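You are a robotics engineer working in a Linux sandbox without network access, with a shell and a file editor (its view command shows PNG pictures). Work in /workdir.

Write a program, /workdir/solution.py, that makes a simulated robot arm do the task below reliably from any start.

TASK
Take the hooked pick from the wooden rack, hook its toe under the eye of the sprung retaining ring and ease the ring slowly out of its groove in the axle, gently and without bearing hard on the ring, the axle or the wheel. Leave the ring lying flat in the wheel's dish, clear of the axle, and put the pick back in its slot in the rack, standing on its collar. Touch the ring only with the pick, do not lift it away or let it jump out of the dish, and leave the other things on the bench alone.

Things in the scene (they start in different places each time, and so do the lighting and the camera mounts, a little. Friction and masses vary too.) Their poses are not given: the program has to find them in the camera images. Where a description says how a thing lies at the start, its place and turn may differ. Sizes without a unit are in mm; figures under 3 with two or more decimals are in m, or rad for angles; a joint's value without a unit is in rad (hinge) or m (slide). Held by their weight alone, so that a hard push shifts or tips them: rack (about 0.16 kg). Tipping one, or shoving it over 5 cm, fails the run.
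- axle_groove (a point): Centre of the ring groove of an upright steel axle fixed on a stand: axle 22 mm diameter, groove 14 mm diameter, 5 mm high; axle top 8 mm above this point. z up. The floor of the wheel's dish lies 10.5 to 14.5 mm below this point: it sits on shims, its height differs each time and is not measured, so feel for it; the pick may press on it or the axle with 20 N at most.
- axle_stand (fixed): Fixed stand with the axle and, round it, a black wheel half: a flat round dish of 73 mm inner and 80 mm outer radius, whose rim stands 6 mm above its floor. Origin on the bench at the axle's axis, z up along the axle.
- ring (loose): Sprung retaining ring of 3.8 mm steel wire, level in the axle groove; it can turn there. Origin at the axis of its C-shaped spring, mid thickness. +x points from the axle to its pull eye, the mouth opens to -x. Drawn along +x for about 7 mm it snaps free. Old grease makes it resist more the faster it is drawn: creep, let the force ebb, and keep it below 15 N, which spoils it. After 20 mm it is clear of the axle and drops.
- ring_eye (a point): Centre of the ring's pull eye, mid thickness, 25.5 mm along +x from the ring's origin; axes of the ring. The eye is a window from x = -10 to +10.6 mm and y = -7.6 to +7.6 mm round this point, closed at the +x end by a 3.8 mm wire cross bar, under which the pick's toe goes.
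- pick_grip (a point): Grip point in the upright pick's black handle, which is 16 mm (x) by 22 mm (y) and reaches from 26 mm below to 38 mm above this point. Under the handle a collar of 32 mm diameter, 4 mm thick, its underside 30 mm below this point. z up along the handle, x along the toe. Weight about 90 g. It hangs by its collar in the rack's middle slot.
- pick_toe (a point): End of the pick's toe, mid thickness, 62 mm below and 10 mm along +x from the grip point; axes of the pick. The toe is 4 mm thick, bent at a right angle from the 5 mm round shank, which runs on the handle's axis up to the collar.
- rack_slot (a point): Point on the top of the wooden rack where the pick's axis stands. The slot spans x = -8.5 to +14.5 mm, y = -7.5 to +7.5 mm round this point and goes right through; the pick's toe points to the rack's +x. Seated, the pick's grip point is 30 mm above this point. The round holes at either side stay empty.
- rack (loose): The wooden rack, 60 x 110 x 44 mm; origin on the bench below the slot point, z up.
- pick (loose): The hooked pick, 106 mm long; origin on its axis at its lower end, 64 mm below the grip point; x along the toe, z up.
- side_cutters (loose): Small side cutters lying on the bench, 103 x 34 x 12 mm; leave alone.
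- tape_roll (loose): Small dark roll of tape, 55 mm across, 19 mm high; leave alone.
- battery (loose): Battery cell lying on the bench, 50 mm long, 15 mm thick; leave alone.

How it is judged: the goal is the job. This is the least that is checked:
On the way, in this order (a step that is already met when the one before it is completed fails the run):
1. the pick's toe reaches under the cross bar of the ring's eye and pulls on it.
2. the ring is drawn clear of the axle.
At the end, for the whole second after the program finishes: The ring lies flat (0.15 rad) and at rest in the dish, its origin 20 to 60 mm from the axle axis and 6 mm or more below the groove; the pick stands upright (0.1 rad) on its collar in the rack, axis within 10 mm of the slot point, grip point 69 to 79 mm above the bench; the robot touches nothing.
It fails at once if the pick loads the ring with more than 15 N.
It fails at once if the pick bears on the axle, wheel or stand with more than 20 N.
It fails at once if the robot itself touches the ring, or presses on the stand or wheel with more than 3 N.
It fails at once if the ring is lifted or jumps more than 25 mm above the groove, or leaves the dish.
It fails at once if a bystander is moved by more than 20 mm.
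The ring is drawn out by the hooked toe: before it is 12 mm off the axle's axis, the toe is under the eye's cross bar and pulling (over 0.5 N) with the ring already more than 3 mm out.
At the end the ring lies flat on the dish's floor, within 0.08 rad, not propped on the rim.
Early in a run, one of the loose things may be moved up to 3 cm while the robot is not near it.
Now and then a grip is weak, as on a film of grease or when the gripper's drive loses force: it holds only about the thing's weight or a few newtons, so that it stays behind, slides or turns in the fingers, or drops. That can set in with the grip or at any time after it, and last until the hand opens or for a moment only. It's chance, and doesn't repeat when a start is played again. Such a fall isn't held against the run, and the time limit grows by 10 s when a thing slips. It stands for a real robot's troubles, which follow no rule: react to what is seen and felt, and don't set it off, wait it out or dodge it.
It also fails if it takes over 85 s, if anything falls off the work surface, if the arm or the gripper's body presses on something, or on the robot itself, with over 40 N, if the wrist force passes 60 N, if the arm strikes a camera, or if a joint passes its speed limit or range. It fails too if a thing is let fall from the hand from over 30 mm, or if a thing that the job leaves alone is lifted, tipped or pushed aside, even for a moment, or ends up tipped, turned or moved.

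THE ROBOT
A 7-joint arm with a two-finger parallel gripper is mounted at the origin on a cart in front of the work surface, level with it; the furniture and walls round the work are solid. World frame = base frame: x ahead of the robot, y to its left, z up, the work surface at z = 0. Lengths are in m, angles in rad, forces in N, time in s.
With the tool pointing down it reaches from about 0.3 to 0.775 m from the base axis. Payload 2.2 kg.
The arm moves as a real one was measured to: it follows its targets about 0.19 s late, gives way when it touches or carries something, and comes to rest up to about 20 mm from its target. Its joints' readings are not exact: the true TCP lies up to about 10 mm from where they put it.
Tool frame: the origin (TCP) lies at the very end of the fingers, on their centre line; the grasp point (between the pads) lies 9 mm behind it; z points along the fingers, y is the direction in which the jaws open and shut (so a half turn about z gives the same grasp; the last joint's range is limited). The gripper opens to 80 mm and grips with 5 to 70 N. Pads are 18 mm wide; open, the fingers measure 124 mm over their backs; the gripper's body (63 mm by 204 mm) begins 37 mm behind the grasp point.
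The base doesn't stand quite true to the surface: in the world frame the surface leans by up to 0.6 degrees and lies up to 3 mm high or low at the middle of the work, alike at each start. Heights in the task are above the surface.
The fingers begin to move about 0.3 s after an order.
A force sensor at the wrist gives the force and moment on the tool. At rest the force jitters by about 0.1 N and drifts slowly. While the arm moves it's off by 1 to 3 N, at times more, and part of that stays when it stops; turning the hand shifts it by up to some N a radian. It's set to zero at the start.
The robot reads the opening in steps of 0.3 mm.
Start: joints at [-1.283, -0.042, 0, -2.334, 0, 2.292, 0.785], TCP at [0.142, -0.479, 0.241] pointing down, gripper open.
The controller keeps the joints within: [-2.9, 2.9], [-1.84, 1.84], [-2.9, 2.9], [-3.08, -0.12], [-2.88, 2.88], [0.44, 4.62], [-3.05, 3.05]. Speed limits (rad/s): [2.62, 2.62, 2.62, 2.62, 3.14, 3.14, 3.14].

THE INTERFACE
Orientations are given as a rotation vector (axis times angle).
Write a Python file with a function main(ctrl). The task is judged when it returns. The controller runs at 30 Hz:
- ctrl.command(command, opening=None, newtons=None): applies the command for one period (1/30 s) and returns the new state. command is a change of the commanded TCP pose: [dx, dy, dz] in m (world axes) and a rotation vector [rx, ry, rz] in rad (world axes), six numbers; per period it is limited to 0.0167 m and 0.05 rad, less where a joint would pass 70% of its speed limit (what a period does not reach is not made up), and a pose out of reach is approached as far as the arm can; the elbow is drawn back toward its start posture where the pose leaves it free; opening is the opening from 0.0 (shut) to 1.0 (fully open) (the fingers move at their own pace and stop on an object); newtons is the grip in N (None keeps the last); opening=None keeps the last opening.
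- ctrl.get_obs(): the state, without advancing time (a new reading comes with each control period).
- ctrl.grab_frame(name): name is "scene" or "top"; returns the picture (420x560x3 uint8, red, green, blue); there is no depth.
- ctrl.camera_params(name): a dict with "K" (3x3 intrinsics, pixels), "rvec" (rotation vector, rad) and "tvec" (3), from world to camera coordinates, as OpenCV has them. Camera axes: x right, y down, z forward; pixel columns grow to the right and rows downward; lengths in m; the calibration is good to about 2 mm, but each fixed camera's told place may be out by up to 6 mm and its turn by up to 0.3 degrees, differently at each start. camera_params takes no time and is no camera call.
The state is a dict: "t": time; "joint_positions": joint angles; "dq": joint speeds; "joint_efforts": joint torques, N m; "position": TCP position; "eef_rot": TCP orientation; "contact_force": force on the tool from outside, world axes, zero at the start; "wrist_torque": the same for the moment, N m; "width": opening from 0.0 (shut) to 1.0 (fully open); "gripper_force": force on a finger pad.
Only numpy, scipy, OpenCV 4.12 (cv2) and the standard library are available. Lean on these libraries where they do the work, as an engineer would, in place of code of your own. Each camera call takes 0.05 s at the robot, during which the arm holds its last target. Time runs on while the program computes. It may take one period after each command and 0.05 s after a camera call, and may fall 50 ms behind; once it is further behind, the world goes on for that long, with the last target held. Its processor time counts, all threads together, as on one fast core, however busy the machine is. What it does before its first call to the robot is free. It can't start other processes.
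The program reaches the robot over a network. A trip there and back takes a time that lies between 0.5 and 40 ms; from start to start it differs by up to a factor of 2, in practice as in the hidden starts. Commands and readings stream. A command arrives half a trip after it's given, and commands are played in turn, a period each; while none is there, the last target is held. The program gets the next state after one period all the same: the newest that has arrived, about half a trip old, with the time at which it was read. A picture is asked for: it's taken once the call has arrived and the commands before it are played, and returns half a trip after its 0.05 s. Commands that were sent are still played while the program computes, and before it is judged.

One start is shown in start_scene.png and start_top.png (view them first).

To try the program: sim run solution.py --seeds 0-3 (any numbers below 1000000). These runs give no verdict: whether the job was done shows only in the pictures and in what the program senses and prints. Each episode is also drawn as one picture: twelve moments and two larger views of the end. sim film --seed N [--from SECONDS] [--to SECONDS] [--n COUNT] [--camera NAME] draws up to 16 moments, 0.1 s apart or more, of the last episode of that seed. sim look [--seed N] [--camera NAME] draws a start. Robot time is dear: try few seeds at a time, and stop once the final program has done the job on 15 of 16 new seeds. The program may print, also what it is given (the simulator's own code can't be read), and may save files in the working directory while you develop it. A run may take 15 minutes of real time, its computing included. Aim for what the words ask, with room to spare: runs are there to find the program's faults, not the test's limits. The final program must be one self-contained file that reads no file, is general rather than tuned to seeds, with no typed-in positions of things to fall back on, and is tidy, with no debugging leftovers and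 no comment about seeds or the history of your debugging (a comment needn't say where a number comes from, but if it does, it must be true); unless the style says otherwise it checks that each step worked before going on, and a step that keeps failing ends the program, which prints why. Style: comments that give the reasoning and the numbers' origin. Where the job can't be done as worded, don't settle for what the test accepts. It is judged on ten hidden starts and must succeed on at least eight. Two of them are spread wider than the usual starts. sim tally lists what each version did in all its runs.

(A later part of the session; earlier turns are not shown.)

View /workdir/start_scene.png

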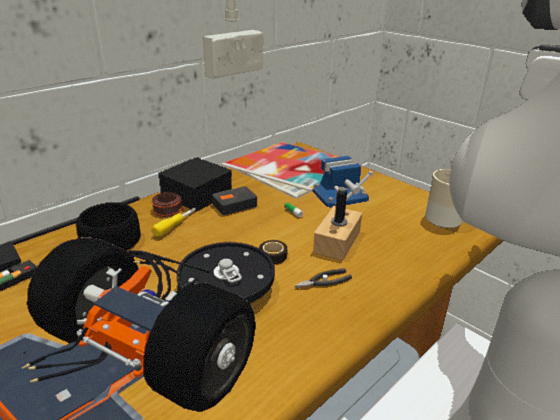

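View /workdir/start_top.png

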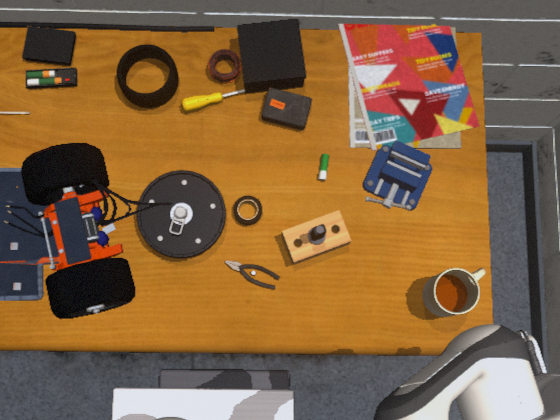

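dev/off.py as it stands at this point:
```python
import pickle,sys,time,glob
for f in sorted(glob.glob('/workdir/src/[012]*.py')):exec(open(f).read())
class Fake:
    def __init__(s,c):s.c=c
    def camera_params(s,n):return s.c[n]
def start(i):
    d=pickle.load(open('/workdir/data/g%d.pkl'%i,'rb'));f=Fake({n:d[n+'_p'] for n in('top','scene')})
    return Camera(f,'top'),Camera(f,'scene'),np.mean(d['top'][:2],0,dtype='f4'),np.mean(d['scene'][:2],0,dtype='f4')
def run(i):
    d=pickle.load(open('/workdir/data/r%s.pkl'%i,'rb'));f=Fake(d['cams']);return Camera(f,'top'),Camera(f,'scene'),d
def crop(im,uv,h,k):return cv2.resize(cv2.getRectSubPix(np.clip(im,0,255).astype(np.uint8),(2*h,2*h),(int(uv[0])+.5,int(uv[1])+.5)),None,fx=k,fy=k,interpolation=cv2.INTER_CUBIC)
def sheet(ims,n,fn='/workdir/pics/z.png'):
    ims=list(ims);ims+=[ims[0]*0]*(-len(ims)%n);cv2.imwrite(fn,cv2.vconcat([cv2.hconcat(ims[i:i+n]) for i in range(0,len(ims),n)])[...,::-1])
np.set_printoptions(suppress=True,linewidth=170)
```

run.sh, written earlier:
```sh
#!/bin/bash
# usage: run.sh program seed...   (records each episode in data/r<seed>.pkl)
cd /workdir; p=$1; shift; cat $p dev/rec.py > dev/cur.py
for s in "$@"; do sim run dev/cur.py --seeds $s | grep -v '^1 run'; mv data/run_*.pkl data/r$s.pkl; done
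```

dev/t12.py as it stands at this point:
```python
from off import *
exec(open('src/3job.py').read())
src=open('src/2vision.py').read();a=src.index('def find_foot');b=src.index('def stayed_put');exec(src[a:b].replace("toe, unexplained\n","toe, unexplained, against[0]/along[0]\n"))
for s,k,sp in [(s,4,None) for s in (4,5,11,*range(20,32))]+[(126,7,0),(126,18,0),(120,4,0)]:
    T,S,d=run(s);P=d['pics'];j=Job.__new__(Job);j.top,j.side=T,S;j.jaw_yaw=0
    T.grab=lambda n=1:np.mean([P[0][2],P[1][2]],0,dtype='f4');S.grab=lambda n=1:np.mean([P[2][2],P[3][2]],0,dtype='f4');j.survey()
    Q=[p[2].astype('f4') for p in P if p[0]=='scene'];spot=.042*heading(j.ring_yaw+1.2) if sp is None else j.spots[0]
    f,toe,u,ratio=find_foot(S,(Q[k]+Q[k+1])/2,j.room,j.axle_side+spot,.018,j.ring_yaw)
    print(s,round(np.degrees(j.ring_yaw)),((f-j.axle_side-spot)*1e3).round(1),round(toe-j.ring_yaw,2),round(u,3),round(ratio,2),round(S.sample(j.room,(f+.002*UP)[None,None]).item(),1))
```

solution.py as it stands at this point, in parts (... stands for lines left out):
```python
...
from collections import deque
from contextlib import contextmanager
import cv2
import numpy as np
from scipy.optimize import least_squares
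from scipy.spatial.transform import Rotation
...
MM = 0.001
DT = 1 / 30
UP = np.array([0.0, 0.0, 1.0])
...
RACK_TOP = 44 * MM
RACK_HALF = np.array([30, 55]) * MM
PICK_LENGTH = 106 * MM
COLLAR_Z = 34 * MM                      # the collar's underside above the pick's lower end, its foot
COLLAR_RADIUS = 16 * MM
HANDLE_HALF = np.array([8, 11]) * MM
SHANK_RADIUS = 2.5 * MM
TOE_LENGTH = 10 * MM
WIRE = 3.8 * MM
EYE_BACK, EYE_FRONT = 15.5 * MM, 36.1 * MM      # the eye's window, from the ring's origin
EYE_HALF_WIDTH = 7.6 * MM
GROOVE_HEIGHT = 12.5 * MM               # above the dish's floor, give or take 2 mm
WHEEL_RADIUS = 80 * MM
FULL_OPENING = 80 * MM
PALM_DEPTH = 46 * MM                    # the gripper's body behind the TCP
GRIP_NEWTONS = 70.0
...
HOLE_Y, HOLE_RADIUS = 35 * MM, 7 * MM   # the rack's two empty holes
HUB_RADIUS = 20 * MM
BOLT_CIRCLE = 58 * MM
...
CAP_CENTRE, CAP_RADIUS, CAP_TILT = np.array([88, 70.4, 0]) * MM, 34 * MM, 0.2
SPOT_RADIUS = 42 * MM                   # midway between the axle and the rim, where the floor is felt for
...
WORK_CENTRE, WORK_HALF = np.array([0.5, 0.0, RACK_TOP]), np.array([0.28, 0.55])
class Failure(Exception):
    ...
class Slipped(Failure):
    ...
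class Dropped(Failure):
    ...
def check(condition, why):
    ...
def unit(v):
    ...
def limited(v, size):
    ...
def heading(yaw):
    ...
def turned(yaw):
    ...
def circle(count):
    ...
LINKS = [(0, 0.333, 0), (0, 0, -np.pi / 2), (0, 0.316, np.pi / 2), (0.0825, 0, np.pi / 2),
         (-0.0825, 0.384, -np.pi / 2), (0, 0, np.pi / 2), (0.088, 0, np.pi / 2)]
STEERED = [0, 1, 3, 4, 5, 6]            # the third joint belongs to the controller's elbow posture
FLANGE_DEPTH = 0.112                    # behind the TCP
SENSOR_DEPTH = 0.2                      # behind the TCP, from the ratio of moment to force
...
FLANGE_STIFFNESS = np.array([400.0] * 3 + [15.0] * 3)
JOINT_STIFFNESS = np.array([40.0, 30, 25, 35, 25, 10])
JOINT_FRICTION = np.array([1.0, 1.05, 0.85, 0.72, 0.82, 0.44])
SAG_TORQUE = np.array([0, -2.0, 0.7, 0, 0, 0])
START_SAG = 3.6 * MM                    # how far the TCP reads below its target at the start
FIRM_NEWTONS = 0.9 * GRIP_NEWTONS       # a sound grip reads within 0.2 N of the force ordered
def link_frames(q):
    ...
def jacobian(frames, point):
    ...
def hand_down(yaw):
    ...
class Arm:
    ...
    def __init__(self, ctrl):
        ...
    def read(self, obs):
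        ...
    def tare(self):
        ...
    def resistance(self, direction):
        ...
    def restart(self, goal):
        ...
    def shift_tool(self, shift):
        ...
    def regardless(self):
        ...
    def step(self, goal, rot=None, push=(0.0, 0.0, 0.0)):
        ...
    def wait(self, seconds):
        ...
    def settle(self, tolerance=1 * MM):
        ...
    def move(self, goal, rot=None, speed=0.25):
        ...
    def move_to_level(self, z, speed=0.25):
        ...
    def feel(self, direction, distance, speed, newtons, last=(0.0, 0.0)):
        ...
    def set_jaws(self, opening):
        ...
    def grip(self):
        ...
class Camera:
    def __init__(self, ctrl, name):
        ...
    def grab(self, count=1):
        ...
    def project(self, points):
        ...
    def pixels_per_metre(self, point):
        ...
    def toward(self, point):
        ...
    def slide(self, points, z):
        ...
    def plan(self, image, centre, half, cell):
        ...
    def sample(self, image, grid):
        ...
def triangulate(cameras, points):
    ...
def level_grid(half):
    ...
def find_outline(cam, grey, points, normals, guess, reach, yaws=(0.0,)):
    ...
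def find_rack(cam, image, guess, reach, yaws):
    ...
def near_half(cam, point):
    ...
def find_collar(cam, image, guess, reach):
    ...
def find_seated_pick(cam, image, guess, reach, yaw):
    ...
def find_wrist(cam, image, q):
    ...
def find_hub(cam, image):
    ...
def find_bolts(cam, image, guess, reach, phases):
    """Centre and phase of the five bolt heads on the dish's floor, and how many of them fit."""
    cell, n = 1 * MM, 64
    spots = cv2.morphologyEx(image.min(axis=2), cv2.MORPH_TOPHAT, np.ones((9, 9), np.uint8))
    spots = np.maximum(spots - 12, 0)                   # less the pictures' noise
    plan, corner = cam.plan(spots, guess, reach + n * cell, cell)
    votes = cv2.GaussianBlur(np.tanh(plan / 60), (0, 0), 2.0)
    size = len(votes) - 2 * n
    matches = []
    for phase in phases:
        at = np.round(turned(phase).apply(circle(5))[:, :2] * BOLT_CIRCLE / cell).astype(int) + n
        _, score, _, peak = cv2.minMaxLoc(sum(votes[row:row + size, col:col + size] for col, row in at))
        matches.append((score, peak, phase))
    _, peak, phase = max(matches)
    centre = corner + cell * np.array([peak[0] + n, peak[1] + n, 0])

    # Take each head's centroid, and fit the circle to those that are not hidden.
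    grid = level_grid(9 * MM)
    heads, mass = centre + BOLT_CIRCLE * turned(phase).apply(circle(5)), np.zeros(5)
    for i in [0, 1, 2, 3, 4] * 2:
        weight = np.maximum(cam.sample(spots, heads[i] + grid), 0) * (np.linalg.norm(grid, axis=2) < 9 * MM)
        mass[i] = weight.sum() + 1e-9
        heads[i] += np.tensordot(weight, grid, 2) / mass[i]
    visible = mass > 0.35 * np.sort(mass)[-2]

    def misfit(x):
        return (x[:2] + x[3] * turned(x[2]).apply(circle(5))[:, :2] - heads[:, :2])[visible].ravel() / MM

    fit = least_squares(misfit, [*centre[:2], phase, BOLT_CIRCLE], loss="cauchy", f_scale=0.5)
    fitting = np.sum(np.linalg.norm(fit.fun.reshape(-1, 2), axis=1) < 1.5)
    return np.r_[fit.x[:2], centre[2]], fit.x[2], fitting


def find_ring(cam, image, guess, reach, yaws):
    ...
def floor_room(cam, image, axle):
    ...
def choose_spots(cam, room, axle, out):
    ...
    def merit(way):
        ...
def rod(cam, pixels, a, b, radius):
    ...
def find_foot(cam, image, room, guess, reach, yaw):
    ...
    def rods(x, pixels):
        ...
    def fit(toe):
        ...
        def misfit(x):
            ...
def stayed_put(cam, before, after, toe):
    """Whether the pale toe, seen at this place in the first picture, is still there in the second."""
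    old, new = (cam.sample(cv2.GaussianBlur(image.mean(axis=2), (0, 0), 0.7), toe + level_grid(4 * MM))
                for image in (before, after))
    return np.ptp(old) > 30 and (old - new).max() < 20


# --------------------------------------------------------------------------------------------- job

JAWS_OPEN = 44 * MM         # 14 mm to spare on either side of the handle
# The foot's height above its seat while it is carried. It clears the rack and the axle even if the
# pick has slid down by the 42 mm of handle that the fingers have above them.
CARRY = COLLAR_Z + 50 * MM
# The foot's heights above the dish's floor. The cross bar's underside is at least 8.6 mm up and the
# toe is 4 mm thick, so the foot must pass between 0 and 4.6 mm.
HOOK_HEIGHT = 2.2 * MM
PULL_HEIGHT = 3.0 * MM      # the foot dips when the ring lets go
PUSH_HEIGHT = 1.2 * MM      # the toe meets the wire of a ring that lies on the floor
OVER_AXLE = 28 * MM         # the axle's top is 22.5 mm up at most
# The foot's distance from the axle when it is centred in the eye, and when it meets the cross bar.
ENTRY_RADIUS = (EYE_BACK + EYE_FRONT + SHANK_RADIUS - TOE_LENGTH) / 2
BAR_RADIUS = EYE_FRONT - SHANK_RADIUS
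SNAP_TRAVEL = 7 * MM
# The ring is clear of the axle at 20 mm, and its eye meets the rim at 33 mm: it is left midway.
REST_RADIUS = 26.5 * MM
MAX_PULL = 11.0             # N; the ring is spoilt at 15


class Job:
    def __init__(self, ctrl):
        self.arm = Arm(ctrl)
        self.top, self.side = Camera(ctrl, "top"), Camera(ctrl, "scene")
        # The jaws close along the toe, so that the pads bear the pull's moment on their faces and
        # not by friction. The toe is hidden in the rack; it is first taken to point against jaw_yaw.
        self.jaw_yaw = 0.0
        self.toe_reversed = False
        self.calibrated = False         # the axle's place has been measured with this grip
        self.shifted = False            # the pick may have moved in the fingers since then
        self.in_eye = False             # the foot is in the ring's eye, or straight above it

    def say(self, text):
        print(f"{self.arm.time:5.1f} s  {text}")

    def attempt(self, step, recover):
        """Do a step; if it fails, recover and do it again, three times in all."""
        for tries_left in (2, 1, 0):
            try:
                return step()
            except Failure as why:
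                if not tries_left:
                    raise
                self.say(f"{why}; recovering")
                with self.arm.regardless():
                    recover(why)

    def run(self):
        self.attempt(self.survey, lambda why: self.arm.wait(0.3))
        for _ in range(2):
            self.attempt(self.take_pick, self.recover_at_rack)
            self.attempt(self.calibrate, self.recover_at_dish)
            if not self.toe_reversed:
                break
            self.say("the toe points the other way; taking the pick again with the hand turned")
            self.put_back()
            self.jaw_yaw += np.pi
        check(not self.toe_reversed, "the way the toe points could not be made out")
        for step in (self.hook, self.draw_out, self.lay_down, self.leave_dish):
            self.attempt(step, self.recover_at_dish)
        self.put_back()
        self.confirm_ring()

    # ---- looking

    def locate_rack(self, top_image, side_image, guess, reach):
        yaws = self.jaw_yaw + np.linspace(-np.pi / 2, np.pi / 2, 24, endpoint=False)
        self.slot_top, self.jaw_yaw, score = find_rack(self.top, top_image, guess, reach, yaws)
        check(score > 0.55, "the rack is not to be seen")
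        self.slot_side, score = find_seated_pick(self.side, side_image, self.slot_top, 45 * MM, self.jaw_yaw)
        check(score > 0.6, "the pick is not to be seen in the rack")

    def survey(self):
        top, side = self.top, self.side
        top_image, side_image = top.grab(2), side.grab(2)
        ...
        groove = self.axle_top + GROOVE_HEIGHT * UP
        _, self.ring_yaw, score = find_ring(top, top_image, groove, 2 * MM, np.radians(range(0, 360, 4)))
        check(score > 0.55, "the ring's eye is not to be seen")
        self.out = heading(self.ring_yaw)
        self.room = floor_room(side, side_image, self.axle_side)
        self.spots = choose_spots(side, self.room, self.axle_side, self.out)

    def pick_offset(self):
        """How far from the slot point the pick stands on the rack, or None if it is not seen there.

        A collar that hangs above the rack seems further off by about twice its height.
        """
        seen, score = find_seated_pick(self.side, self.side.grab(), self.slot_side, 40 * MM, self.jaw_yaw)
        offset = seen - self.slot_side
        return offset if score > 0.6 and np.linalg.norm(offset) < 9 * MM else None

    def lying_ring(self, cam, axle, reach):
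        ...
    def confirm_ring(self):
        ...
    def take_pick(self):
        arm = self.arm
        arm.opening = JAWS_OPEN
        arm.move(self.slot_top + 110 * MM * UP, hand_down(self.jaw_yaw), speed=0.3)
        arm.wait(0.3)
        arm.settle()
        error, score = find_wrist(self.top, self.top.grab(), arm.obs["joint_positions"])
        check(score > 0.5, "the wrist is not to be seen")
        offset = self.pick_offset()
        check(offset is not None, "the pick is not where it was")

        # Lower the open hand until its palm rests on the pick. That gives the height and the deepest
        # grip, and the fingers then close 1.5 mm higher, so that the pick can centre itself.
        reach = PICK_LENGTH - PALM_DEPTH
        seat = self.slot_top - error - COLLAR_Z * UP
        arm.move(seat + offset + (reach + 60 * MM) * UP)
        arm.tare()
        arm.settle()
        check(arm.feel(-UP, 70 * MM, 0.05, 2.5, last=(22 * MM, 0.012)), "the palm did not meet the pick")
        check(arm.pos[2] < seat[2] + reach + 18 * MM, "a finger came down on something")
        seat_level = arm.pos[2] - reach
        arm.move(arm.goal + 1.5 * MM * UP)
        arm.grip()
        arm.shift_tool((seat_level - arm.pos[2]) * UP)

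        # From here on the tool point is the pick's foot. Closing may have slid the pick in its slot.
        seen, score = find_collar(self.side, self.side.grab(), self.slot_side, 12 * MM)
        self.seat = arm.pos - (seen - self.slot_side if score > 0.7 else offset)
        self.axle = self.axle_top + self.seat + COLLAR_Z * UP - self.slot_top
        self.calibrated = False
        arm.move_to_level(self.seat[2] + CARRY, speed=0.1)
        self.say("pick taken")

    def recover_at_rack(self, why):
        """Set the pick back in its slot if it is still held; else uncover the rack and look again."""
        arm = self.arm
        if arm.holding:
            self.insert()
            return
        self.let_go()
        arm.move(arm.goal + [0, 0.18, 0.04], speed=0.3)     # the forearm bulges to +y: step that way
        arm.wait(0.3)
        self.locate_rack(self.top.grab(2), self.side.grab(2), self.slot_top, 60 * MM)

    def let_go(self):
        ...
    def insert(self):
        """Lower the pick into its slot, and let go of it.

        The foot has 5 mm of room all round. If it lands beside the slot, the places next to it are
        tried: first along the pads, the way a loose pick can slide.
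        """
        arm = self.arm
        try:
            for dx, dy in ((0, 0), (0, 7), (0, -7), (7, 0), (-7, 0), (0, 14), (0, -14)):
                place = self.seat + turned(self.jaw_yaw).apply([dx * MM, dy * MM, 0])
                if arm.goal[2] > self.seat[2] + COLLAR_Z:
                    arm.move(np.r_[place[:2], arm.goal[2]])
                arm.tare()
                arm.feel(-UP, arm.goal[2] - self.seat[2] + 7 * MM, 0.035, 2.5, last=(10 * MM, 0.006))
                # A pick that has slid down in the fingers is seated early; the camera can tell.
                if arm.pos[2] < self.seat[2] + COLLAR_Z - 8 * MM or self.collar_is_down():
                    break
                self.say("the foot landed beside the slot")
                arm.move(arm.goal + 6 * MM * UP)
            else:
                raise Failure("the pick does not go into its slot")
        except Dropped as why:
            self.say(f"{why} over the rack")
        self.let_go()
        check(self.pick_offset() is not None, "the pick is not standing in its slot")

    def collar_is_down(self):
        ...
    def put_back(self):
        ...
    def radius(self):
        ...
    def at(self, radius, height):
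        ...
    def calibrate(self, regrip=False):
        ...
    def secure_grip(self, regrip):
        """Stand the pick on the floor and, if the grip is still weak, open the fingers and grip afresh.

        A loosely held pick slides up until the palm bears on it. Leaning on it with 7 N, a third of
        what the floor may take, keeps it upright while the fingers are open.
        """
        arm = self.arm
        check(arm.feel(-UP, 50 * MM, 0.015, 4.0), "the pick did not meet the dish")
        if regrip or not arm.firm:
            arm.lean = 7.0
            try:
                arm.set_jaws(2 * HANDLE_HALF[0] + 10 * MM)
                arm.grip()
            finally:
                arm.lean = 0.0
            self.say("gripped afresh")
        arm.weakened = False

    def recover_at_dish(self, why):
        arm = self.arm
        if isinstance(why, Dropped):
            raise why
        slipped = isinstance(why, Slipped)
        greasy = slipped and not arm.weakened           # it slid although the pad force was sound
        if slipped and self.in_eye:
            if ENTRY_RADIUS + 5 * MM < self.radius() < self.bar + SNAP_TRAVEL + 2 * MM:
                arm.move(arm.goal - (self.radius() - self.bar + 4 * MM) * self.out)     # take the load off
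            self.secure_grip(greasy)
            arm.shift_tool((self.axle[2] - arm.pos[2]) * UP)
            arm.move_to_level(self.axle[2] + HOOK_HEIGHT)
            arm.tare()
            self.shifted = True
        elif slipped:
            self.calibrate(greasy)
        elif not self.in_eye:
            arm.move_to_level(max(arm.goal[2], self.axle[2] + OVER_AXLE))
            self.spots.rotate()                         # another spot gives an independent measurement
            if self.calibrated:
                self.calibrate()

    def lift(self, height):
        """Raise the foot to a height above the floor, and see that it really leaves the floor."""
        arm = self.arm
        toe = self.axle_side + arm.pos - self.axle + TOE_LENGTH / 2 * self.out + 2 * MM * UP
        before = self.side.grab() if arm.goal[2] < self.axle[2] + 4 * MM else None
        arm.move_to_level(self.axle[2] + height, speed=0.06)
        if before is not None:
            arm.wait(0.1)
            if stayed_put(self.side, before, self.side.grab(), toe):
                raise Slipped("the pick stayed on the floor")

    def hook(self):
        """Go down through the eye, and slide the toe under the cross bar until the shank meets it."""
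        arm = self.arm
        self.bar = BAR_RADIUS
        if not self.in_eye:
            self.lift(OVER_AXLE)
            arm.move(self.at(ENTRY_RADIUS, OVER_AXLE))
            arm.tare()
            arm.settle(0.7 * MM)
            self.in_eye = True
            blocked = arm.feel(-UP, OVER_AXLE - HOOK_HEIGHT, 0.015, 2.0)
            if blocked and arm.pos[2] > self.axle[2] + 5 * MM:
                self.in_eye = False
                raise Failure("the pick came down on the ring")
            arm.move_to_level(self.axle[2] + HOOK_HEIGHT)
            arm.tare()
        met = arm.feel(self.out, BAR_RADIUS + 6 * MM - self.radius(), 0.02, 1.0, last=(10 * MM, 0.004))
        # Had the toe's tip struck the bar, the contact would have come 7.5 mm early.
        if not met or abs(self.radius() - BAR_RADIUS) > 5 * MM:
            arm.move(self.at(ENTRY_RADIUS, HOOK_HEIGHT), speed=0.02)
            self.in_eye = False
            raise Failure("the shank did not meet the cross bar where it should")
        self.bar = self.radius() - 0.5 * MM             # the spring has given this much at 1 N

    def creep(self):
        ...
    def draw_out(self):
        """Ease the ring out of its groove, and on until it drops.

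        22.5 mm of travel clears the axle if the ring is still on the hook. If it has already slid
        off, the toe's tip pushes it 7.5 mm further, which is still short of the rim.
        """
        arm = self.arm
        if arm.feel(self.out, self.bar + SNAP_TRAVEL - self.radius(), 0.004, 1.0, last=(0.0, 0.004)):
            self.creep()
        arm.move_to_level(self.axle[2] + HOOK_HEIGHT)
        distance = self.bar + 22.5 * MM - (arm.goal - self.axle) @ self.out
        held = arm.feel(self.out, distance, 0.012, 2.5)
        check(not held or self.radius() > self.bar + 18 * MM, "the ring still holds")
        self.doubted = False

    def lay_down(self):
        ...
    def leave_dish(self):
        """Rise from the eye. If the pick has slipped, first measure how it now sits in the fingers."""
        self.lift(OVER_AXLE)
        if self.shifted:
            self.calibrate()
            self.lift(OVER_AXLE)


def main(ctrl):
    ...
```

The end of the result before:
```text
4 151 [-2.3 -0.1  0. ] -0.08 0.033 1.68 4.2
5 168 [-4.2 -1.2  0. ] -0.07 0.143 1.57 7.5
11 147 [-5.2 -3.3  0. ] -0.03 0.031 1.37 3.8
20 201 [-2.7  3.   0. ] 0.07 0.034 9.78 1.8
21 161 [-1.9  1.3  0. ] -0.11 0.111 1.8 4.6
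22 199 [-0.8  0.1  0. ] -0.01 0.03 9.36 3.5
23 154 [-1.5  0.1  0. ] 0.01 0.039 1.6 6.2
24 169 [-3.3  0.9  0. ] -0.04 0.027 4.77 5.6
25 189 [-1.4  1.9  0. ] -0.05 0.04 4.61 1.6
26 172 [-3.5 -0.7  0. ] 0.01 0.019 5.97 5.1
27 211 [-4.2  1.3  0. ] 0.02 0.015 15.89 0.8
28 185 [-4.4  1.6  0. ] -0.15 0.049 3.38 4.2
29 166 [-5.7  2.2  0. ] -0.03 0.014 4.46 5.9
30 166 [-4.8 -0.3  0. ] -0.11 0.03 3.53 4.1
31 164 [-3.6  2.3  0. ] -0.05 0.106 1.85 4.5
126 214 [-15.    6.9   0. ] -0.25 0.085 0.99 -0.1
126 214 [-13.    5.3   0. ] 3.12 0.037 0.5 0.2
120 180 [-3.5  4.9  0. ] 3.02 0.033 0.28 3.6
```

```bash
cd /workdir; sed -i 's/room > 1.5,/room > 1.0,/' src/3job.py; cat src/*.py > solution.py
cat >> dev/inject.py <<'E'
def _stay_behind():
    n=[0];c0=_Spoof.command;w=[1e9]
    def g(s):
        _g(s);n[0]+=1
        if n[0]==1:w[0]=s.time
    Arm.grip=g
    def cmd(s,c,opening,newtons):
        on=w[0]<s.t<w[0]+.9
        o=dict(c0(s,c,.25 if on else opening,newtons))
        if w[0]<s.t<w[0]+1.6:o['gripper_force']=70.
        return o
    _Spoof.command=cmd
def _hang():
    f=Job.lay_down;n=[0];lr=Job.lying_ring
    def l(s,*a):r=lr(s,*a);print('   ring sighting',r);return r
    Job.lying_ring=l
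    def g(s):
        n[0]+=1
        if n[0]>1:return f(s)
        s.lying_ring(s.side,s.axle_side,.004);s.lift(.013);s.lying_ring(s.side,s.axle_side,.004);s.doubted=True;raise Failure('injected: lifted without unhooking')
    Job.lay_down=g
E
mk(){ cat solution.py dev/inject.py > dev/inj.py; echo "$1" >> dev/inj.py; }
mk "_hookin('survey',_stale,True);_hookin('calibrate',_weak_in(.8));_hookin('put_back',_miss)"; dev/run.sh dev/inj.py 126
mk "_stay_behind();_hang()"; dev/run.sh dev/inj.py 4
mk "_hookin('hook',_weak_in(1.2));_hookin('put_back',_weak_in(1.5));_hang()"; dev/run.sh dev/inj.py 118
```

```text
seed 126: ran (56.7 s, 0.46 s of it while the program computed)
  peaks (forces smoothed over 0.04 s; joint_speed as a share of its limit): {'wrist_N': 7.86, 'joint_speed': 0.27}
  printed:
      4.6 s  the pick is not where it was; recovering
     16.5 s  pick taken
       [inject weak at 17.4]
     23.2 s  gripped afresh
     35.9 s  the ring let go; the pull was 6.8 N at most
     42.0 s  the ring lies on the floor
     47.6 s  the foot landed beside the slot
     49.2 s  the foot landed beside the slot
     55.1 s  done: the ring lies 26 mm from the axle and the pick stands in its slot
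seed 126 drawn, picture: /workdir/pics/film_86_126.png
seed 4: ran (60.23 s, 0.81 s of it while the program computed)
  peaks (forces smoothed over 0.04 s; joint_speed as a share of its limit): {'wrist_N': 6.28, 'joint_speed': 0.28}
  printed:
     10.5 s  the pick has slid out of the fingers; recovering
     22.1 s  pick taken
     40.5 s  the ring let go; the pull was 6.6 N at most
       ring sighting (np.float64(0.028833733467099776), 0.21011614799499512)
       ring sighting (np.float64(0.026329838467451412), 0.2757064700126648)
     42.9 s  injected: lifted without unhooking; recovering
       ring sighting (np.float64(0.025764456196181704), 0.8558248281478882)
     48.7 s  the ring lies on the floor
       ring sighting (np.float64(0.026209662721590917), 0.8651747107505798)
       ring sighting (np.float64(0.0254461060183714), 0.8696458339691162)
     58.6 s  done: the ring lies 25 mm from the axle and the pick stands in its slot
seed 4 drawn, picture: /workdir/pics/film_87_4.png
seed 118: ran (52.75 s, 0.49 s of it while the program computed)
  peaks (forces smoothed over 0.04 s; joint_speed as a share of its limit): {'wrist_N': 7.38, 'joint_speed': 0.23}
  printed:
     11.2 s  pick taken
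       [inject weak at 17.9]
     17.9 s  the grip has gone weak; recovering
     22.0 s  gripped afresh
     33.8 s  the ring let go; the pull was 6.7 N at most
       ring sighting (np.float64(0.016826809066939907), 0.2909427583217621)
       ring sighting (np.float64(0.02288734470059682), 0.28665292263031006)
     36.2 s  injected: lifted without unhooking; recovering
       ring sighting (np.float64(0.026777342956917763), 0.8637049198150635)
     41.0 s  the ring lies on the floor
       [inject weak at 43.3]
       ring sighting (np.float64(0.02675770352672999), 0.862632155418396)
       ring sighting (np.float64(0.026569920371420152), 0.8578875064849854)
     51.1 s  done: the ring lies 27 mm from the axle and the pick stands in its slot
seed 118 drawn, picture: /workdir/pics/film_88_118.png
```

```bash
cd /workdir; python3 - <<'E'
s=open('src/3job.py').read()
def rep(a,b):
    global s
    assert s.count(a)==1,a;s=s.replace(a,b)
a=s.index("    def attempt(");b=s.index("    # ---- looking")
s=s[:a]+'''    def attempt(self, step, recover):
        """Do a step; if it fails, recover and do it again, three times in all."""
        trouble = None
        for _ in range(3):
            try:
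                if trouble:
                    self.say(f"{trouble}; recovering")
                    with self.arm.regardless():
                        recover(trouble)
                return step()
            except Failure as why:
                # A pick that falls anywhere but into its slot lies on its side, beyond this program.
                if isinstance(why, Dropped) and recover == self.recover_at_dish:
                    raise
                trouble = why
        raise trouble

    def run(self):
        self.attempt(self.survey_wheel, lambda why: self.arm.wait(0.3))
        self.attempt(self.survey_rack, self.step_aside)
        for _ in range(2):
            self.attempt(self.take_pick, self.recover_at_rack)
            self.attempt(self.calibrate, self.recover_at_dish)
            if not self.toe_reversed:
                break
            self.say("the toe points the other way; taking the pick again with the hand turned")
            self.put_back()
            self.jaw_yaw += np.pi
        check(not self.toe_reversed, "the way the toe points could not be made out")
        for step in (self.hook, self.draw_out, self.lay_down, self.leave_dish):
            self.attempt(step, self.recover_at_dish)
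        self.put_back()
        self.confirm_ring()

'''+s[b:]
a=s.index("    def locate_rack(");b=s.index("    def pick_offset")
s=s[:a]+'''    def survey_wheel(self):
        """Find the axle's foot on the dish's floor in both cameras, and the way the eye points."""
        top, side = self.top, self.side
        top_image, side_image = top.grab(2), side.grab(2)
        hub, score = find_hub(top, top_image)
        check(score > 0.5, "the wheel is not to be seen")
        bolts_top, phase, count_top = find_bolts(top, top_image, hub, 8 * MM, np.radians(range(0, 72, 2)))
        bolts_side, _, count_side = find_bolts(side, side_image, bolts_top, 45 * MM, [phase])
        check(count_top >= 3 and count_side >= 2, "too few of the wheel's bolts are to be seen")
        level = triangulate((top, side), (bolts_top, bolts_side))[2]
        self.axle_top = top.slide(bolts_top, level)
        # The 0.9 mm takes out a bias along the line of sight, measured by feeling for the cross bar.
        self.axle_side = side.slide(bolts_side, level) + 0.9 * MM * UP

        groove = self.axle_top + GROOVE_HEIGHT * UP
        _, self.ring_yaw, score = find_ring(top, top_image, groove, 4 * MM, np.radians(range(0, 360, 4)))
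        check(score > 0.55, "the ring's eye is not to be seen")
        self.out = heading(self.ring_yaw)
        self.room = floor_room(side, side_image, self.axle_side)
        self.spots = choose_spots(side, self.room, self.axle_side, self.out)

    def survey_rack(self):
        """Find the slot point, where the pick stands, in both cameras, and the rack's heading."""
        top_image, side_image = self.top.grab(), self.side.grab(2)
        yaws = self.jaw_yaw + np.linspace(-np.pi / 2, np.pi / 2, 24, endpoint=False)
        slot, yaw, score = find_rack(self.top, top_image, WORK_CENTRE, WORK_HALF, yaws)
        check(score > 0.55, "the rack is not to be seen")
        self.slot_top, self.jaw_yaw = slot, yaw
        self.slot_side, score = find_seated_pick(self.side, side_image, slot, 45 * MM, yaw)
        check(score > 0.6, "the pick is not to be seen in the rack")
        # The rack's known height shows the cameras' error in height, much the same at the wheel.
        error = triangulate((self.top, self.side), (self.slot_top, self.slot_side))[2] - RACK_TOP
        self.axle_top = self.top.slide(self.axle_top, self.axle_side[2] - error)

    def step_aside(self, why):
        """Hold the hand high over the wheel, where the arm hides the rack from neither camera."""
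        self.arm.move(self.axle_top + 170 * MM * UP, hand_down(self.jaw_yaw), speed=0.3)
        self.arm.wait(0.3)

'''+s[b:]
rep('''        self.let_go()
        arm.move(arm.goal + [0, 0.18, 0.04], speed=0.3)     # the forearm bulges to +y: step that way
        arm.wait(0.3)
        self.locate_rack(self.top.grab(2), self.side.grab(2), self.slot_top, 60 * MM)
''','''        self.let_go()
        self.step_aside(why)
        self.survey_rack()
''')
rep('''        arm = self.arm
        if arm.holding:
            self.insert()''','''        if self.arm.holding:
            self.insert()''')
rep('''        if isinstance(why, Dropped):
            raise why
''','')
rep('''    def recover_at_dish(self, why):
''','''    def recover_at_dish(self, why):
        """After a slip, secure the grip on the floor below; after a miss, measure afresh."""
''')
rep('''        check(arm.feel(-UP, 50 * MM, 0.015, 4.0), "the pick did not meet the dish")''','''        reach = arm.goal[2] - self.axle[2] + 16 * MM
        check(arm.feel(-UP, reach, 0.03, 4.0, last=(20 * MM, 0.012)), "the pick did not meet the dish")''')
rep("        self.doubted = False\n","")
rep('''or straight above it
''','''or straight above it
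        self.doubted = False            # the ring has once failed to be seen lying on the floor
        self.bar = BAR_RADIUS           # the foot's distance from the axle when it met the cross bar
''')
rep('''        arm = self.arm
        self.bar = BAR_RADIUS
''','''        arm = self.arm
''')
rep('''        self.lift(OVER_AXLE)
        if self.shifted:
            self.calibrate()
            self.lift(OVER_AXLE)
''','''        if self.shifted:
            self.lift(OVER_AXLE)
            self.calibrate()
        self.lift(self.seat[2] + CARRY - self.axle[2])
''')
rep("arm.move_to_level(self.axle[2] + height, speed=0.06)","arm.move_to_level(self.axle[2] + height, speed=0.08)")
open('src/3job.py','w').write(s)
s=open('src/2vision.py').read()
rep('''    fitting = np.sum(np.linalg.norm(fit.fun.reshape(-1, 2), axis=1) < 1.5)
    return np.r_[fit.x[:2], centre[2]], fit.x[2], fitting''','''    fitting = np.sum(np.linalg.norm(fit.fun.reshape(-1, 2), axis=1) < 1.5)
    return np.r_[fit.x[:2], centre[2]], fit.x[2], fitting if abs(fit.x[3] / BOLT_CIRCLE - 1) < 0.08 else 0''')
open('src/2vision.py','w').write(s)
E
cat src/*.py > solution.py; awk 'length>120{print FILENAME": "FNR": "length}' solution.py; sed -n '/- job$/,$p' solution.py
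cat > dev/t13.py <<'E'
from off import *
exec(open('src/3job.py').read())
z=[]
for s in range(100,140):
    T,S,d=run(s);P=d['pics'];j=Job.__new__(Job);j.top,j.side=T,S;j.jaw_yaw=0
    T.grab=lambda n=1:P[0][2].astype('f4');S.grab=lambda n=1:np.mean([P[2][2],P[3][2]],0,dtype='f4');j.survey_wheel();j.survey_rack();z.append(j.axle_top[2]*1e3)
print(np.round(z,1),np.mean(z));print(S.project(np.array([[.28,-.31,.07],[.3,-.38,.07],[.33,-.29,.07]])))
E
python3 dev/t13.py
```

```text
# --------------------------------------------------------------------------------------------- job

JAWS_OPEN = 44 * MM         # 14 mm to spare on either side of the handle
# The foot's height above its seat while it is carried. It clears the rack and the axle even if the
# pick has slid down by the 42 mm of handle that the fingers have above them.
CARRY = COLLAR_Z + 50 * MM
# The foot's heights above the dish's floor. The cross bar's underside is at least 8.6 mm up and the
# toe is 4 mm thick, so the foot must pass between 0 and 4.6 mm.
HOOK_HEIGHT = 2.2 * MM
PULL_HEIGHT = 3.0 * MM      # the foot dips when the ring lets go
PUSH_HEIGHT = 1.2 * MM      # the toe meets the wire of a ring that lies on the floor
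OVER_AXLE = 28 * MM         # the axle's top is 22.5 mm up at most
# The foot's distance from the axle when it is centred in the eye, and when it meets the cross bar.
ENTRY_RADIUS = (EYE_BACK + EYE_FRONT + SHANK_RADIUS - TOE_LENGTH) / 2
BAR_RADIUS = EYE_FRONT - SHANK_RADIUS
SNAP_TRAVEL = 7 * MM
# The ring is clear of the axle at 20 mm, and its eye meets the rim at 33 mm: it is left midway.
REST_RADIUS = 26.5 * MM
MAX_PULL = 11.0             # N; the ring is spoilt at 15


class Job:
    def __init__(self, ctrl):
        self.arm = Arm(ctrl)
        self.top, self.side = Camera(ctrl, "top"), Camera(ctrl, "scene")
        # The jaws close along the toe, so that the pads bear the pull's moment on their faces and
        # not by friction. The toe is hidden in the rack; it is first taken to point against jaw_yaw.
        self.jaw_yaw = 0.0
        self.toe_reversed = False
        self.calibrated = False         # the axle's place has been measured with this grip
        self.shifted = False            # the pick may have moved in the fingers since then
        self.in_eye = False             # the foot is in the ring's eye, or straight above it
        self.doubted = False            # the ring has once failed to be seen lying on the floor
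        self.bar = BAR_RADIUS           # the foot's distance from the axle when it met the cross bar

    def say(self, text):
        print(f"{self.arm.time:5.1f} s  {text}")

    def attempt(self, step, recover):
        """Do a step; if it fails, recover and do it again, three times in all."""
        trouble = None
        for _ in range(3):
            try:
                if trouble:
                    self.say(f"{trouble}; recovering")
                    with self.arm.regardless():
                        recover(trouble)
                return step()
            except Failure as why:
                # A pick that falls anywhere but into its slot lies on its side, beyond this program.
                if isinstance(why, Dropped) and recover == self.recover_at_dish:
                    raise
                trouble = why
        raise trouble

    def run(self):
        self.attempt(self.survey_wheel, lambda why: self.arm.wait(0.3))
        self.attempt(self.survey_rack, self.step_aside)
        for _ in range(2):
            self.attempt(self.take_pick, self.recover_at_rack)
            self.attempt(self.calibrate, self.recover_at_dish)
            if not self.toe_reversed:
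                break
            self.say("the toe points the other way; taking the pick again with the hand turned")
            self.put_back()
            self.jaw_yaw += np.pi
        check(not self.toe_reversed, "the way the toe points could not be made out")
        for step in (self.hook, self.draw_out, self.lay_down, self.leave_dish):
            self.attempt(step, self.recover_at_dish)
        self.put_back()
        self.confirm_ring()

    # ---- looking

    def survey_wheel(self):
        """Find the axle's foot on the dish's floor in both cameras, and the way the eye points."""
        top, side = self.top, self.side
        top_image, side_image = top.grab(2), side.grab(2)
        hub, score = find_hub(top, top_image)
        check(score > 0.5, "the wheel is not to be seen")
        bolts_top, phase, count_top = find_bolts(top, top_image, hub, 8 * MM, np.radians(range(0, 72, 2)))
        bolts_side, _, count_side = find_bolts(side, side_image, bolts_top, 45 * MM, [phase])
        check(count_top >= 3 and count_side >= 2, "too few of the wheel's bolts are to be seen")
        level = triangulate((top, side), (bolts_top, bolts_side))[2]
        self.axle_top = top.slide(bolts_top, level)
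        # The 0.9 mm takes out a bias along the line of sight, measured by feeling for the cross bar.
        self.axle_side = side.slide(bolts_side, level) + 0.9 * MM * UP

        groove = self.axle_top + GROOVE_HEIGHT * UP
        _, self.ring_yaw, score = find_ring(top, top_image, groove, 4 * MM, np.radians(range(0, 360, 4)))
        check(score > 0.55, "the ring's eye is not to be seen")
        self.out = heading(self.ring_yaw)
        self.room = floor_room(side, side_image, self.axle_side)
        self.spots = choose_spots(side, self.room, self.axle_side, self.out)

    def survey_rack(self):
        """Find the slot point, where the pick stands, in both cameras, and the rack's heading."""
        top_image, side_image = self.top.grab(), self.side.grab(2)
        yaws = self.jaw_yaw + np.linspace(-np.pi / 2, np.pi / 2, 24, endpoint=False)
        slot, yaw, score = find_rack(self.top, top_image, WORK_CENTRE, WORK_HALF, yaws)
        check(score > 0.55, "the rack is not to be seen")
        self.slot_top, self.jaw_yaw = slot, yaw
        self.slot_side, score = find_seated_pick(self.side, side_image, slot, 45 * MM, yaw)
        check(score > 0.6, "the pick is not to be seen in the rack")
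        # The rack's known height shows the cameras' error in height, much the same at the wheel.
        error = triangulate((self.top, self.side), (self.slot_top, self.slot_side))[2] - RACK_TOP
        self.axle_top = self.top.slide(self.axle_top, self.axle_side[2] - error)

    def step_aside(self, why):
        """Hold the hand high over the wheel, where the arm hides the rack from neither camera."""
        self.arm.move(self.axle_top + 170 * MM * UP, hand_down(self.jaw_yaw), speed=0.3)
        self.arm.wait(0.3)

    def pick_offset(self):
        """How far from the slot point the pick stands on the rack, or None if it is not seen there.

        A collar that hangs above the rack seems further off by about twice its height.
        """
        seen, score = find_seated_pick(self.side, self.side.grab(), self.slot_side, 40 * MM, self.jaw_yaw)
        offset = seen - self.slot_side
        return offset if score > 0.6 and np.linalg.norm(offset) < 9 * MM else None

    def lying_ring(self, cam, axle, reach):
        """Distance from the axle and score of the ring, sought flat on the floor round its rest place."""
        guess = axle + REST_RADIUS * self.out + WIRE / 2 * UP
        origin, _, score = find_ring(cam, cam.grab(2), guess, reach, self.ring_yaw + np.linspace(-0.35, 0.35, 11))
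        return np.linalg.norm((origin - axle)[:2]), score

    def confirm_ring(self):
        sightings = (self.lying_ring(self.top, self.axle_top, 12 * MM),
                     self.lying_ring(self.side, self.axle_side, 12 * MM))
        radius, score = max(sightings, key=lambda sighting: sighting[1])
        check(score > 0.55 and 20 * MM < radius < 33 * MM, "the ring is not seen lying clear in the dish")
        self.say(f"done: the ring lies {radius / MM:.0f} mm from the axle and the pick stands in its slot")

    # ---- at the rack

    def take_pick(self):
        arm = self.arm
        arm.opening = JAWS_OPEN
        arm.move(self.slot_top + 110 * MM * UP, hand_down(self.jaw_yaw), speed=0.3)
        arm.wait(0.3)
        arm.settle()
        error, score = find_wrist(self.top, self.top.grab(), arm.obs["joint_positions"])
        check(score > 0.5, "the wrist is not to be seen")
        offset = self.pick_offset()
        check(offset is not None, "the pick is not where it was")

        # Lower the open hand until its palm rests on the pick. That gives the height and the deepest
        # grip, and the fingers then close 1.5 mm higher, so that the pick can centre itself.
        reach = PICK_LENGTH - PALM_DEPTH
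        seat = self.slot_top - error - COLLAR_Z * UP
        arm.move(seat + offset + (reach + 60 * MM) * UP)
        arm.tare()
        arm.settle()
        check(arm.feel(-UP, 70 * MM, 0.05, 2.5, last=(22 * MM, 0.012)), "the palm did not meet the pick")
        check(arm.pos[2] < seat[2] + reach + 18 * MM, "a finger came down on something")
        seat_level = arm.pos[2] - reach
        arm.move(arm.goal + 1.5 * MM * UP)
        arm.grip()
        arm.shift_tool((seat_level - arm.pos[2]) * UP)

        # From here on the tool point is the pick's foot. Closing may have slid the pick in its slot.
        seen, score = find_collar(self.side, self.side.grab(), self.slot_side, 12 * MM)
        self.seat = arm.pos - (seen - self.slot_side if score > 0.7 else offset)
        self.axle = self.axle_top + self.seat + COLLAR_Z * UP - self.slot_top
        self.calibrated = False
        arm.move_to_level(self.seat[2] + CARRY, speed=0.1)
        self.say("pick taken")

    def recover_at_rack(self, why):
        """Set the pick back in its slot if it is still held; else uncover the rack and look again."""
        if self.arm.holding:
            self.insert()
            return
        self.let_go()
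        self.step_aside(why)
        self.survey_rack()

    def let_go(self):
        """Open the hand and raise it clear of the pick's top."""
        arm = self.arm
        arm.set_jaws(JAWS_OPEN)
        arm.shift_tool(-arm.rot.apply(arm.tool))
        arm.move_to_level(max(arm.goal[2], RACK_TOP + 100 * MM), speed=0.1)

    def insert(self):
        """Lower the pick into its slot, and let go of it.

        The foot has 5 mm of room all round. If it lands beside the slot, the places next to it are
        tried: first along the pads, the way a loose pick can slide.
        """
        arm = self.arm
        try:
            for dx, dy in ((0, 0), (0, 7), (0, -7), (7, 0), (-7, 0), (0, 14), (0, -14)):
                place = self.seat + turned(self.jaw_yaw).apply([dx * MM, dy * MM, 0])
                if arm.goal[2] > self.seat[2] + COLLAR_Z:
                    arm.move(np.r_[place[:2], arm.goal[2]])
                arm.tare()
                arm.feel(-UP, arm.goal[2] - self.seat[2] + 7 * MM, 0.035, 2.5, last=(10 * MM, 0.006))
                # A pick that has slid down in the fingers is seated early; the camera can tell.
                if arm.pos[2] < self.seat[2] + COLLAR_Z - 8 * MM or self.collar_is_down():
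                    break
                self.say("the foot landed beside the slot")
                arm.move(arm.goal + 6 * MM * UP)
            else:
                raise Failure("the pick does not go into its slot")
        except Dropped as why:
            self.say(f"{why} over the rack")
        self.let_go()
        check(self.pick_offset() is not None, "the pick is not standing in its slot")

    def collar_is_down(self):
        seen, score = find_collar(self.side, self.side.grab(), self.slot_side, 8 * MM)
        return score > 0.8 and np.linalg.norm(seen - self.slot_side) < 8 * MM

    def put_back(self):
        arm = self.arm
        slot, yaw, score = find_rack(self.top, self.top.grab(), self.slot_top, 45 * MM,
                                     self.jaw_yaw + np.linspace(-0.5, 0.5, 13))
        if score > 0.65:                # otherwise the arm hides it, and it is taken to be where it was
            moved = slot - self.slot_top
            self.seat, self.slot_side = self.seat + moved, self.slot_side + moved
            self.slot_top, self.jaw_yaw = slot, yaw
        with arm.regardless():
            arm.move_to_level(self.seat[2] + CARRY)
            arm.move(self.seat + CARRY * UP, hand_down(self.jaw_yaw))
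            self.insert()

    # ---- at the dish

    def radius(self):
        return (self.arm.pos - self.axle) @ self.out

    def at(self, radius, height):
        return self.axle + radius * self.out + height * UP

    def calibrate(self, regrip=False):
        """Stand the pick on the dish's floor and see where it is in relation to the axle."""
        arm, spot = self.arm, self.spots[0]
        self.in_eye = False
        with arm.regardless():
            arm.move(np.r_[(self.axle + spot)[:2], arm.goal[2]], hand_down(self.ring_yaw + np.pi))
            arm.tare()
            touched = arm.feel(-UP, arm.goal[2] - self.axle[2] + 12 * MM, 0.035, 2.5, last=(19 * MM, 0.008))
            check(touched, "the pick did not meet the dish")
            if regrip or arm.weakened:
                self.secure_grip(regrip)
            arm.wait(0.15)
        foot, toe, unexplained = find_foot(self.side, self.side.grab(2), self.room, self.axle_side + spot,
                                           18 * MM, self.ring_yaw)
        # A foot that seems to end at something bright may well go on behind it.
        room = self.side.sample(self.room, (foot + 2 * MM * UP)[None, None]).item()
        check(unexplained < 0.3 and room > 1.0, "the pick's foot is not plainly seen on the dish")
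        self.toe_reversed = heading(toe) @ self.out < 0

        # At first the error is the arm's and the cameras', unless the floor came more than 6 mm early:
        # then the pick has slid down. After that, any change is the pick's in the fingers.
        error = arm.pos - (foot - self.axle_side) - self.axle
        in_hand = error if self.calibrated else error * UP * (error[2] > 6 * MM)
        arm.shift_tool(-in_hand)
        self.axle = self.axle + error - in_hand
        self.calibrated, self.shifted = True, False

    def secure_grip(self, regrip):
        """Stand the pick on the floor and, if the grip is still weak, open the fingers and grip afresh.

        A loosely held pick slides up until the palm bears on it. Leaning on it with 7 N, a third of
        what the floor may take, keeps it upright while the fingers are open.
        """
        arm = self.arm
        reach = arm.goal[2] - self.axle[2] + 16 * MM
        check(arm.feel(-UP, reach, 0.03, 4.0, last=(20 * MM, 0.012)), "the pick did not meet the dish")
        if regrip or not arm.firm:
            arm.lean = 7.0
            try:
                arm.set_jaws(2 * HANDLE_HALF[0] + 10 * MM)
                arm.grip()
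            finally:
                arm.lean = 0.0
            self.say("gripped afresh")
        arm.weakened = False

    def recover_at_dish(self, why):
        """After a slip, secure the grip on the floor below; after a miss, measure afresh."""
        arm = self.arm
        slipped = isinstance(why, Slipped)
        greasy = slipped and not arm.weakened           # it slid although the pad force was sound
        if slipped and self.in_eye:
            if ENTRY_RADIUS + 5 * MM < self.radius() < self.bar + SNAP_TRAVEL + 2 * MM:
                arm.move(arm.goal - (self.radius() - self.bar + 4 * MM) * self.out)     # take the load off
            self.secure_grip(greasy)
            arm.shift_tool((self.axle[2] - arm.pos[2]) * UP)
            arm.move_to_level(self.axle[2] + HOOK_HEIGHT)
            arm.tare()
            self.shifted = True
        elif slipped:
            self.calibrate(greasy)
        elif not self.in_eye:
            arm.move_to_level(max(arm.goal[2], self.axle[2] + OVER_AXLE))
            self.spots.rotate()                         # another spot gives an independent measurement
            if self.calibrated:
                self.calibrate()

    def lift(self, height):
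        """Raise the foot to a height above the floor, and see that it really leaves the floor."""
        arm = self.arm
        toe = self.axle_side + arm.pos - self.axle + TOE_LENGTH / 2 * self.out + 2 * MM * UP
        before = self.side.grab() if arm.goal[2] < self.axle[2] + 4 * MM else None
        arm.move_to_level(self.axle[2] + height, speed=0.08)
        if before is not None:
            arm.wait(0.1)
            if stayed_put(self.side, before, self.side.grab(), toe):
                raise Slipped("the pick stayed on the floor")

    def hook(self):
        """Go down through the eye, and slide the toe under the cross bar until the shank meets it."""
        arm = self.arm
        if not self.in_eye:
            self.lift(OVER_AXLE)
            arm.move(self.at(ENTRY_RADIUS, OVER_AXLE))
            arm.tare()
            arm.settle(0.7 * MM)
            self.in_eye = True
            blocked = arm.feel(-UP, OVER_AXLE - HOOK_HEIGHT, 0.015, 2.0)
            if blocked and arm.pos[2] > self.axle[2] + 5 * MM:
                self.in_eye = False
                raise Failure("the pick came down on the ring")
            arm.move_to_level(self.axle[2] + HOOK_HEIGHT)
            arm.tare()
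        met = arm.feel(self.out, BAR_RADIUS + 6 * MM - self.radius(), 0.02, 1.0, last=(10 * MM, 0.004))
        # Had the toe's tip struck the bar, the contact would have come 7.5 mm early.
        if not met or abs(self.radius() - BAR_RADIUS) > 5 * MM:
            arm.move(self.at(ENTRY_RADIUS, HOOK_HEIGHT), speed=0.02)
            self.in_eye = False
            raise Failure("the shank did not meet the cross bar where it should")
        self.bar = self.radius() - 0.5 * MM             # the spring has given this much at 1 N

    def creep(self):
        """Draw the ring over the hump of its spring at 1 mm/s or less.

        The soft arm has to be led by some 20 mm to pull hard enough, and would lunge by that much
        when the ring lets go. So the lead is set as a force: a PI term on the travel, plus a share
        of the pull itself, which falls away as the ring yields. The gains were tuned on a model.
        """
        arm = self.arm
        due, effort, peak, end = self.radius(), 2.0, 0.0, arm.time + 20
        while True:
            radius, pull = self.radius(), arm.resistance(self.out)
            travel, peak = radius - self.bar, max(peak, pull)
            if travel > SNAP_TRAVEL + 2 * MM or (travel > SNAP_TRAVEL - 2 * MM and pull < 1.2):
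                break
            check(arm.time < end, "the ring does not come out of its groove")
            speed = 1.0 * MM if travel < 3 * MM else 0.7 * MM
            due = np.clip(due + speed * DT, radius - 2 * MM, radius + 0.5 * MM)
            effort += DT * min(2500 * (due - radius), 2 * (MAX_PULL - pull))
            arm.restart(self.at(radius, PULL_HEIGHT))
            arm.step(arm.goal, push=(0.4 * pull + effort + 2000 * (due - radius)) * self.out)
        arm.restart(self.at(radius + 2 * MM, PULL_HEIGHT))
        arm.wait(0.4)
        self.say(f"the ring let go; the pull was {peak:.1f} N at most")

    def draw_out(self):
        """Ease the ring out of its groove, and on until it drops.

        22.5 mm of travel clears the axle if the ring is still on the hook. If it has already slid
        off, the toe's tip pushes it 7.5 mm further, which is still short of the rim.
        """
        arm = self.arm
        if arm.feel(self.out, self.bar + SNAP_TRAVEL - self.radius(), 0.004, 1.0, last=(0.0, 0.004)):
            self.creep()
        arm.move_to_level(self.axle[2] + HOOK_HEIGHT)
        distance = self.bar + 22.5 * MM - (arm.goal - self.axle) @ self.out
        held = arm.feel(self.out, distance, 0.012, 2.5)
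        check(not held or self.radius() > self.bar + 18 * MM, "the ring still holds")

    def lay_down(self):
        """Slip the toe out from under the cross bar, and nudge the ring to its rest place.

        The foot goes back far enough to come free even if it drags the ring against the axle. The
        toe's tip then pushes the ring out to a known place, so the foot can rise through the eye.
        """
        arm = self.arm
        pushed = self.bar + REST_RADIUS - (TOE_LENGTH - SHANK_RADIUS)
        if arm.goal[2] > self.axle[2] + 4 * MM:
            arm.feel(-UP, arm.goal[2] - self.axle[2] - HOOK_HEIGHT, 0.015, 2.0)
        arm.move(self.at(self.bar + 8.5 * MM, PUSH_HEIGHT), speed=0.025)
        arm.wait(0.25)
        arm.settle()
        arm.move(self.at(pushed + 0.7 * MM, PUSH_HEIGHT), speed=0.015)      # friction stops it 0.7 mm short
        arm.wait(0.2)
        arm.move(self.at(pushed - 4 * MM, PUSH_HEIGHT))
        arm.wait(0.15)

        # A trial lift, too low to do harm, shows whether the ring stays on the floor.
        self.lift(13 * MM)
        if self.lying_ring(self.side, self.axle_side, 4 * MM)[1] > 0.55:
            self.say("the ring lies on the floor")
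            return
        # Things in front of the dish can hide the ring. So a second doubt counts only if the ring is
        # plainly seen somewhere else; the top camera has its say at the end.
        doubted, self.doubted = self.doubted, True
        check(doubted, "the ring is not seen lying on the floor")
        check(self.lying_ring(self.side, self.axle_side, 30 * MM)[1] < 0.7, "the ring does not lie where it should")

    def leave_dish(self):
        """Rise from the eye. If the pick has slipped, first measure how it now sits in the fingers."""
        if self.shifted:
            self.lift(OVER_AXLE)
            self.calibrate()
        self.lift(self.seat[2] + CARRY - self.axle[2])


def main(ctrl):
    job = Job(ctrl)
    try:
        job.run()
    except Failure as why:
        job.say(f"stopped: {why}")
[31.7 30.2 31.8 30.5 30.5 27.6 28.3 28.7 27.1 32.5 29.8 28.6 29.6 27.  31.8 27.3 29.3 28.  31.7 29.8 30.9 29.2 32.2 30.6 30.1 30.  30.9 29.2 30.6 32.6 30.8 31.2 32.2
 31.3 27.5 32.8 29.4 26.3 27.9 30.4] 29.9400354553498
[[449.01389656 217.3525356 ]
 [457.48657635 200.06550028]
 [419.30674263 211.66080141]]
```

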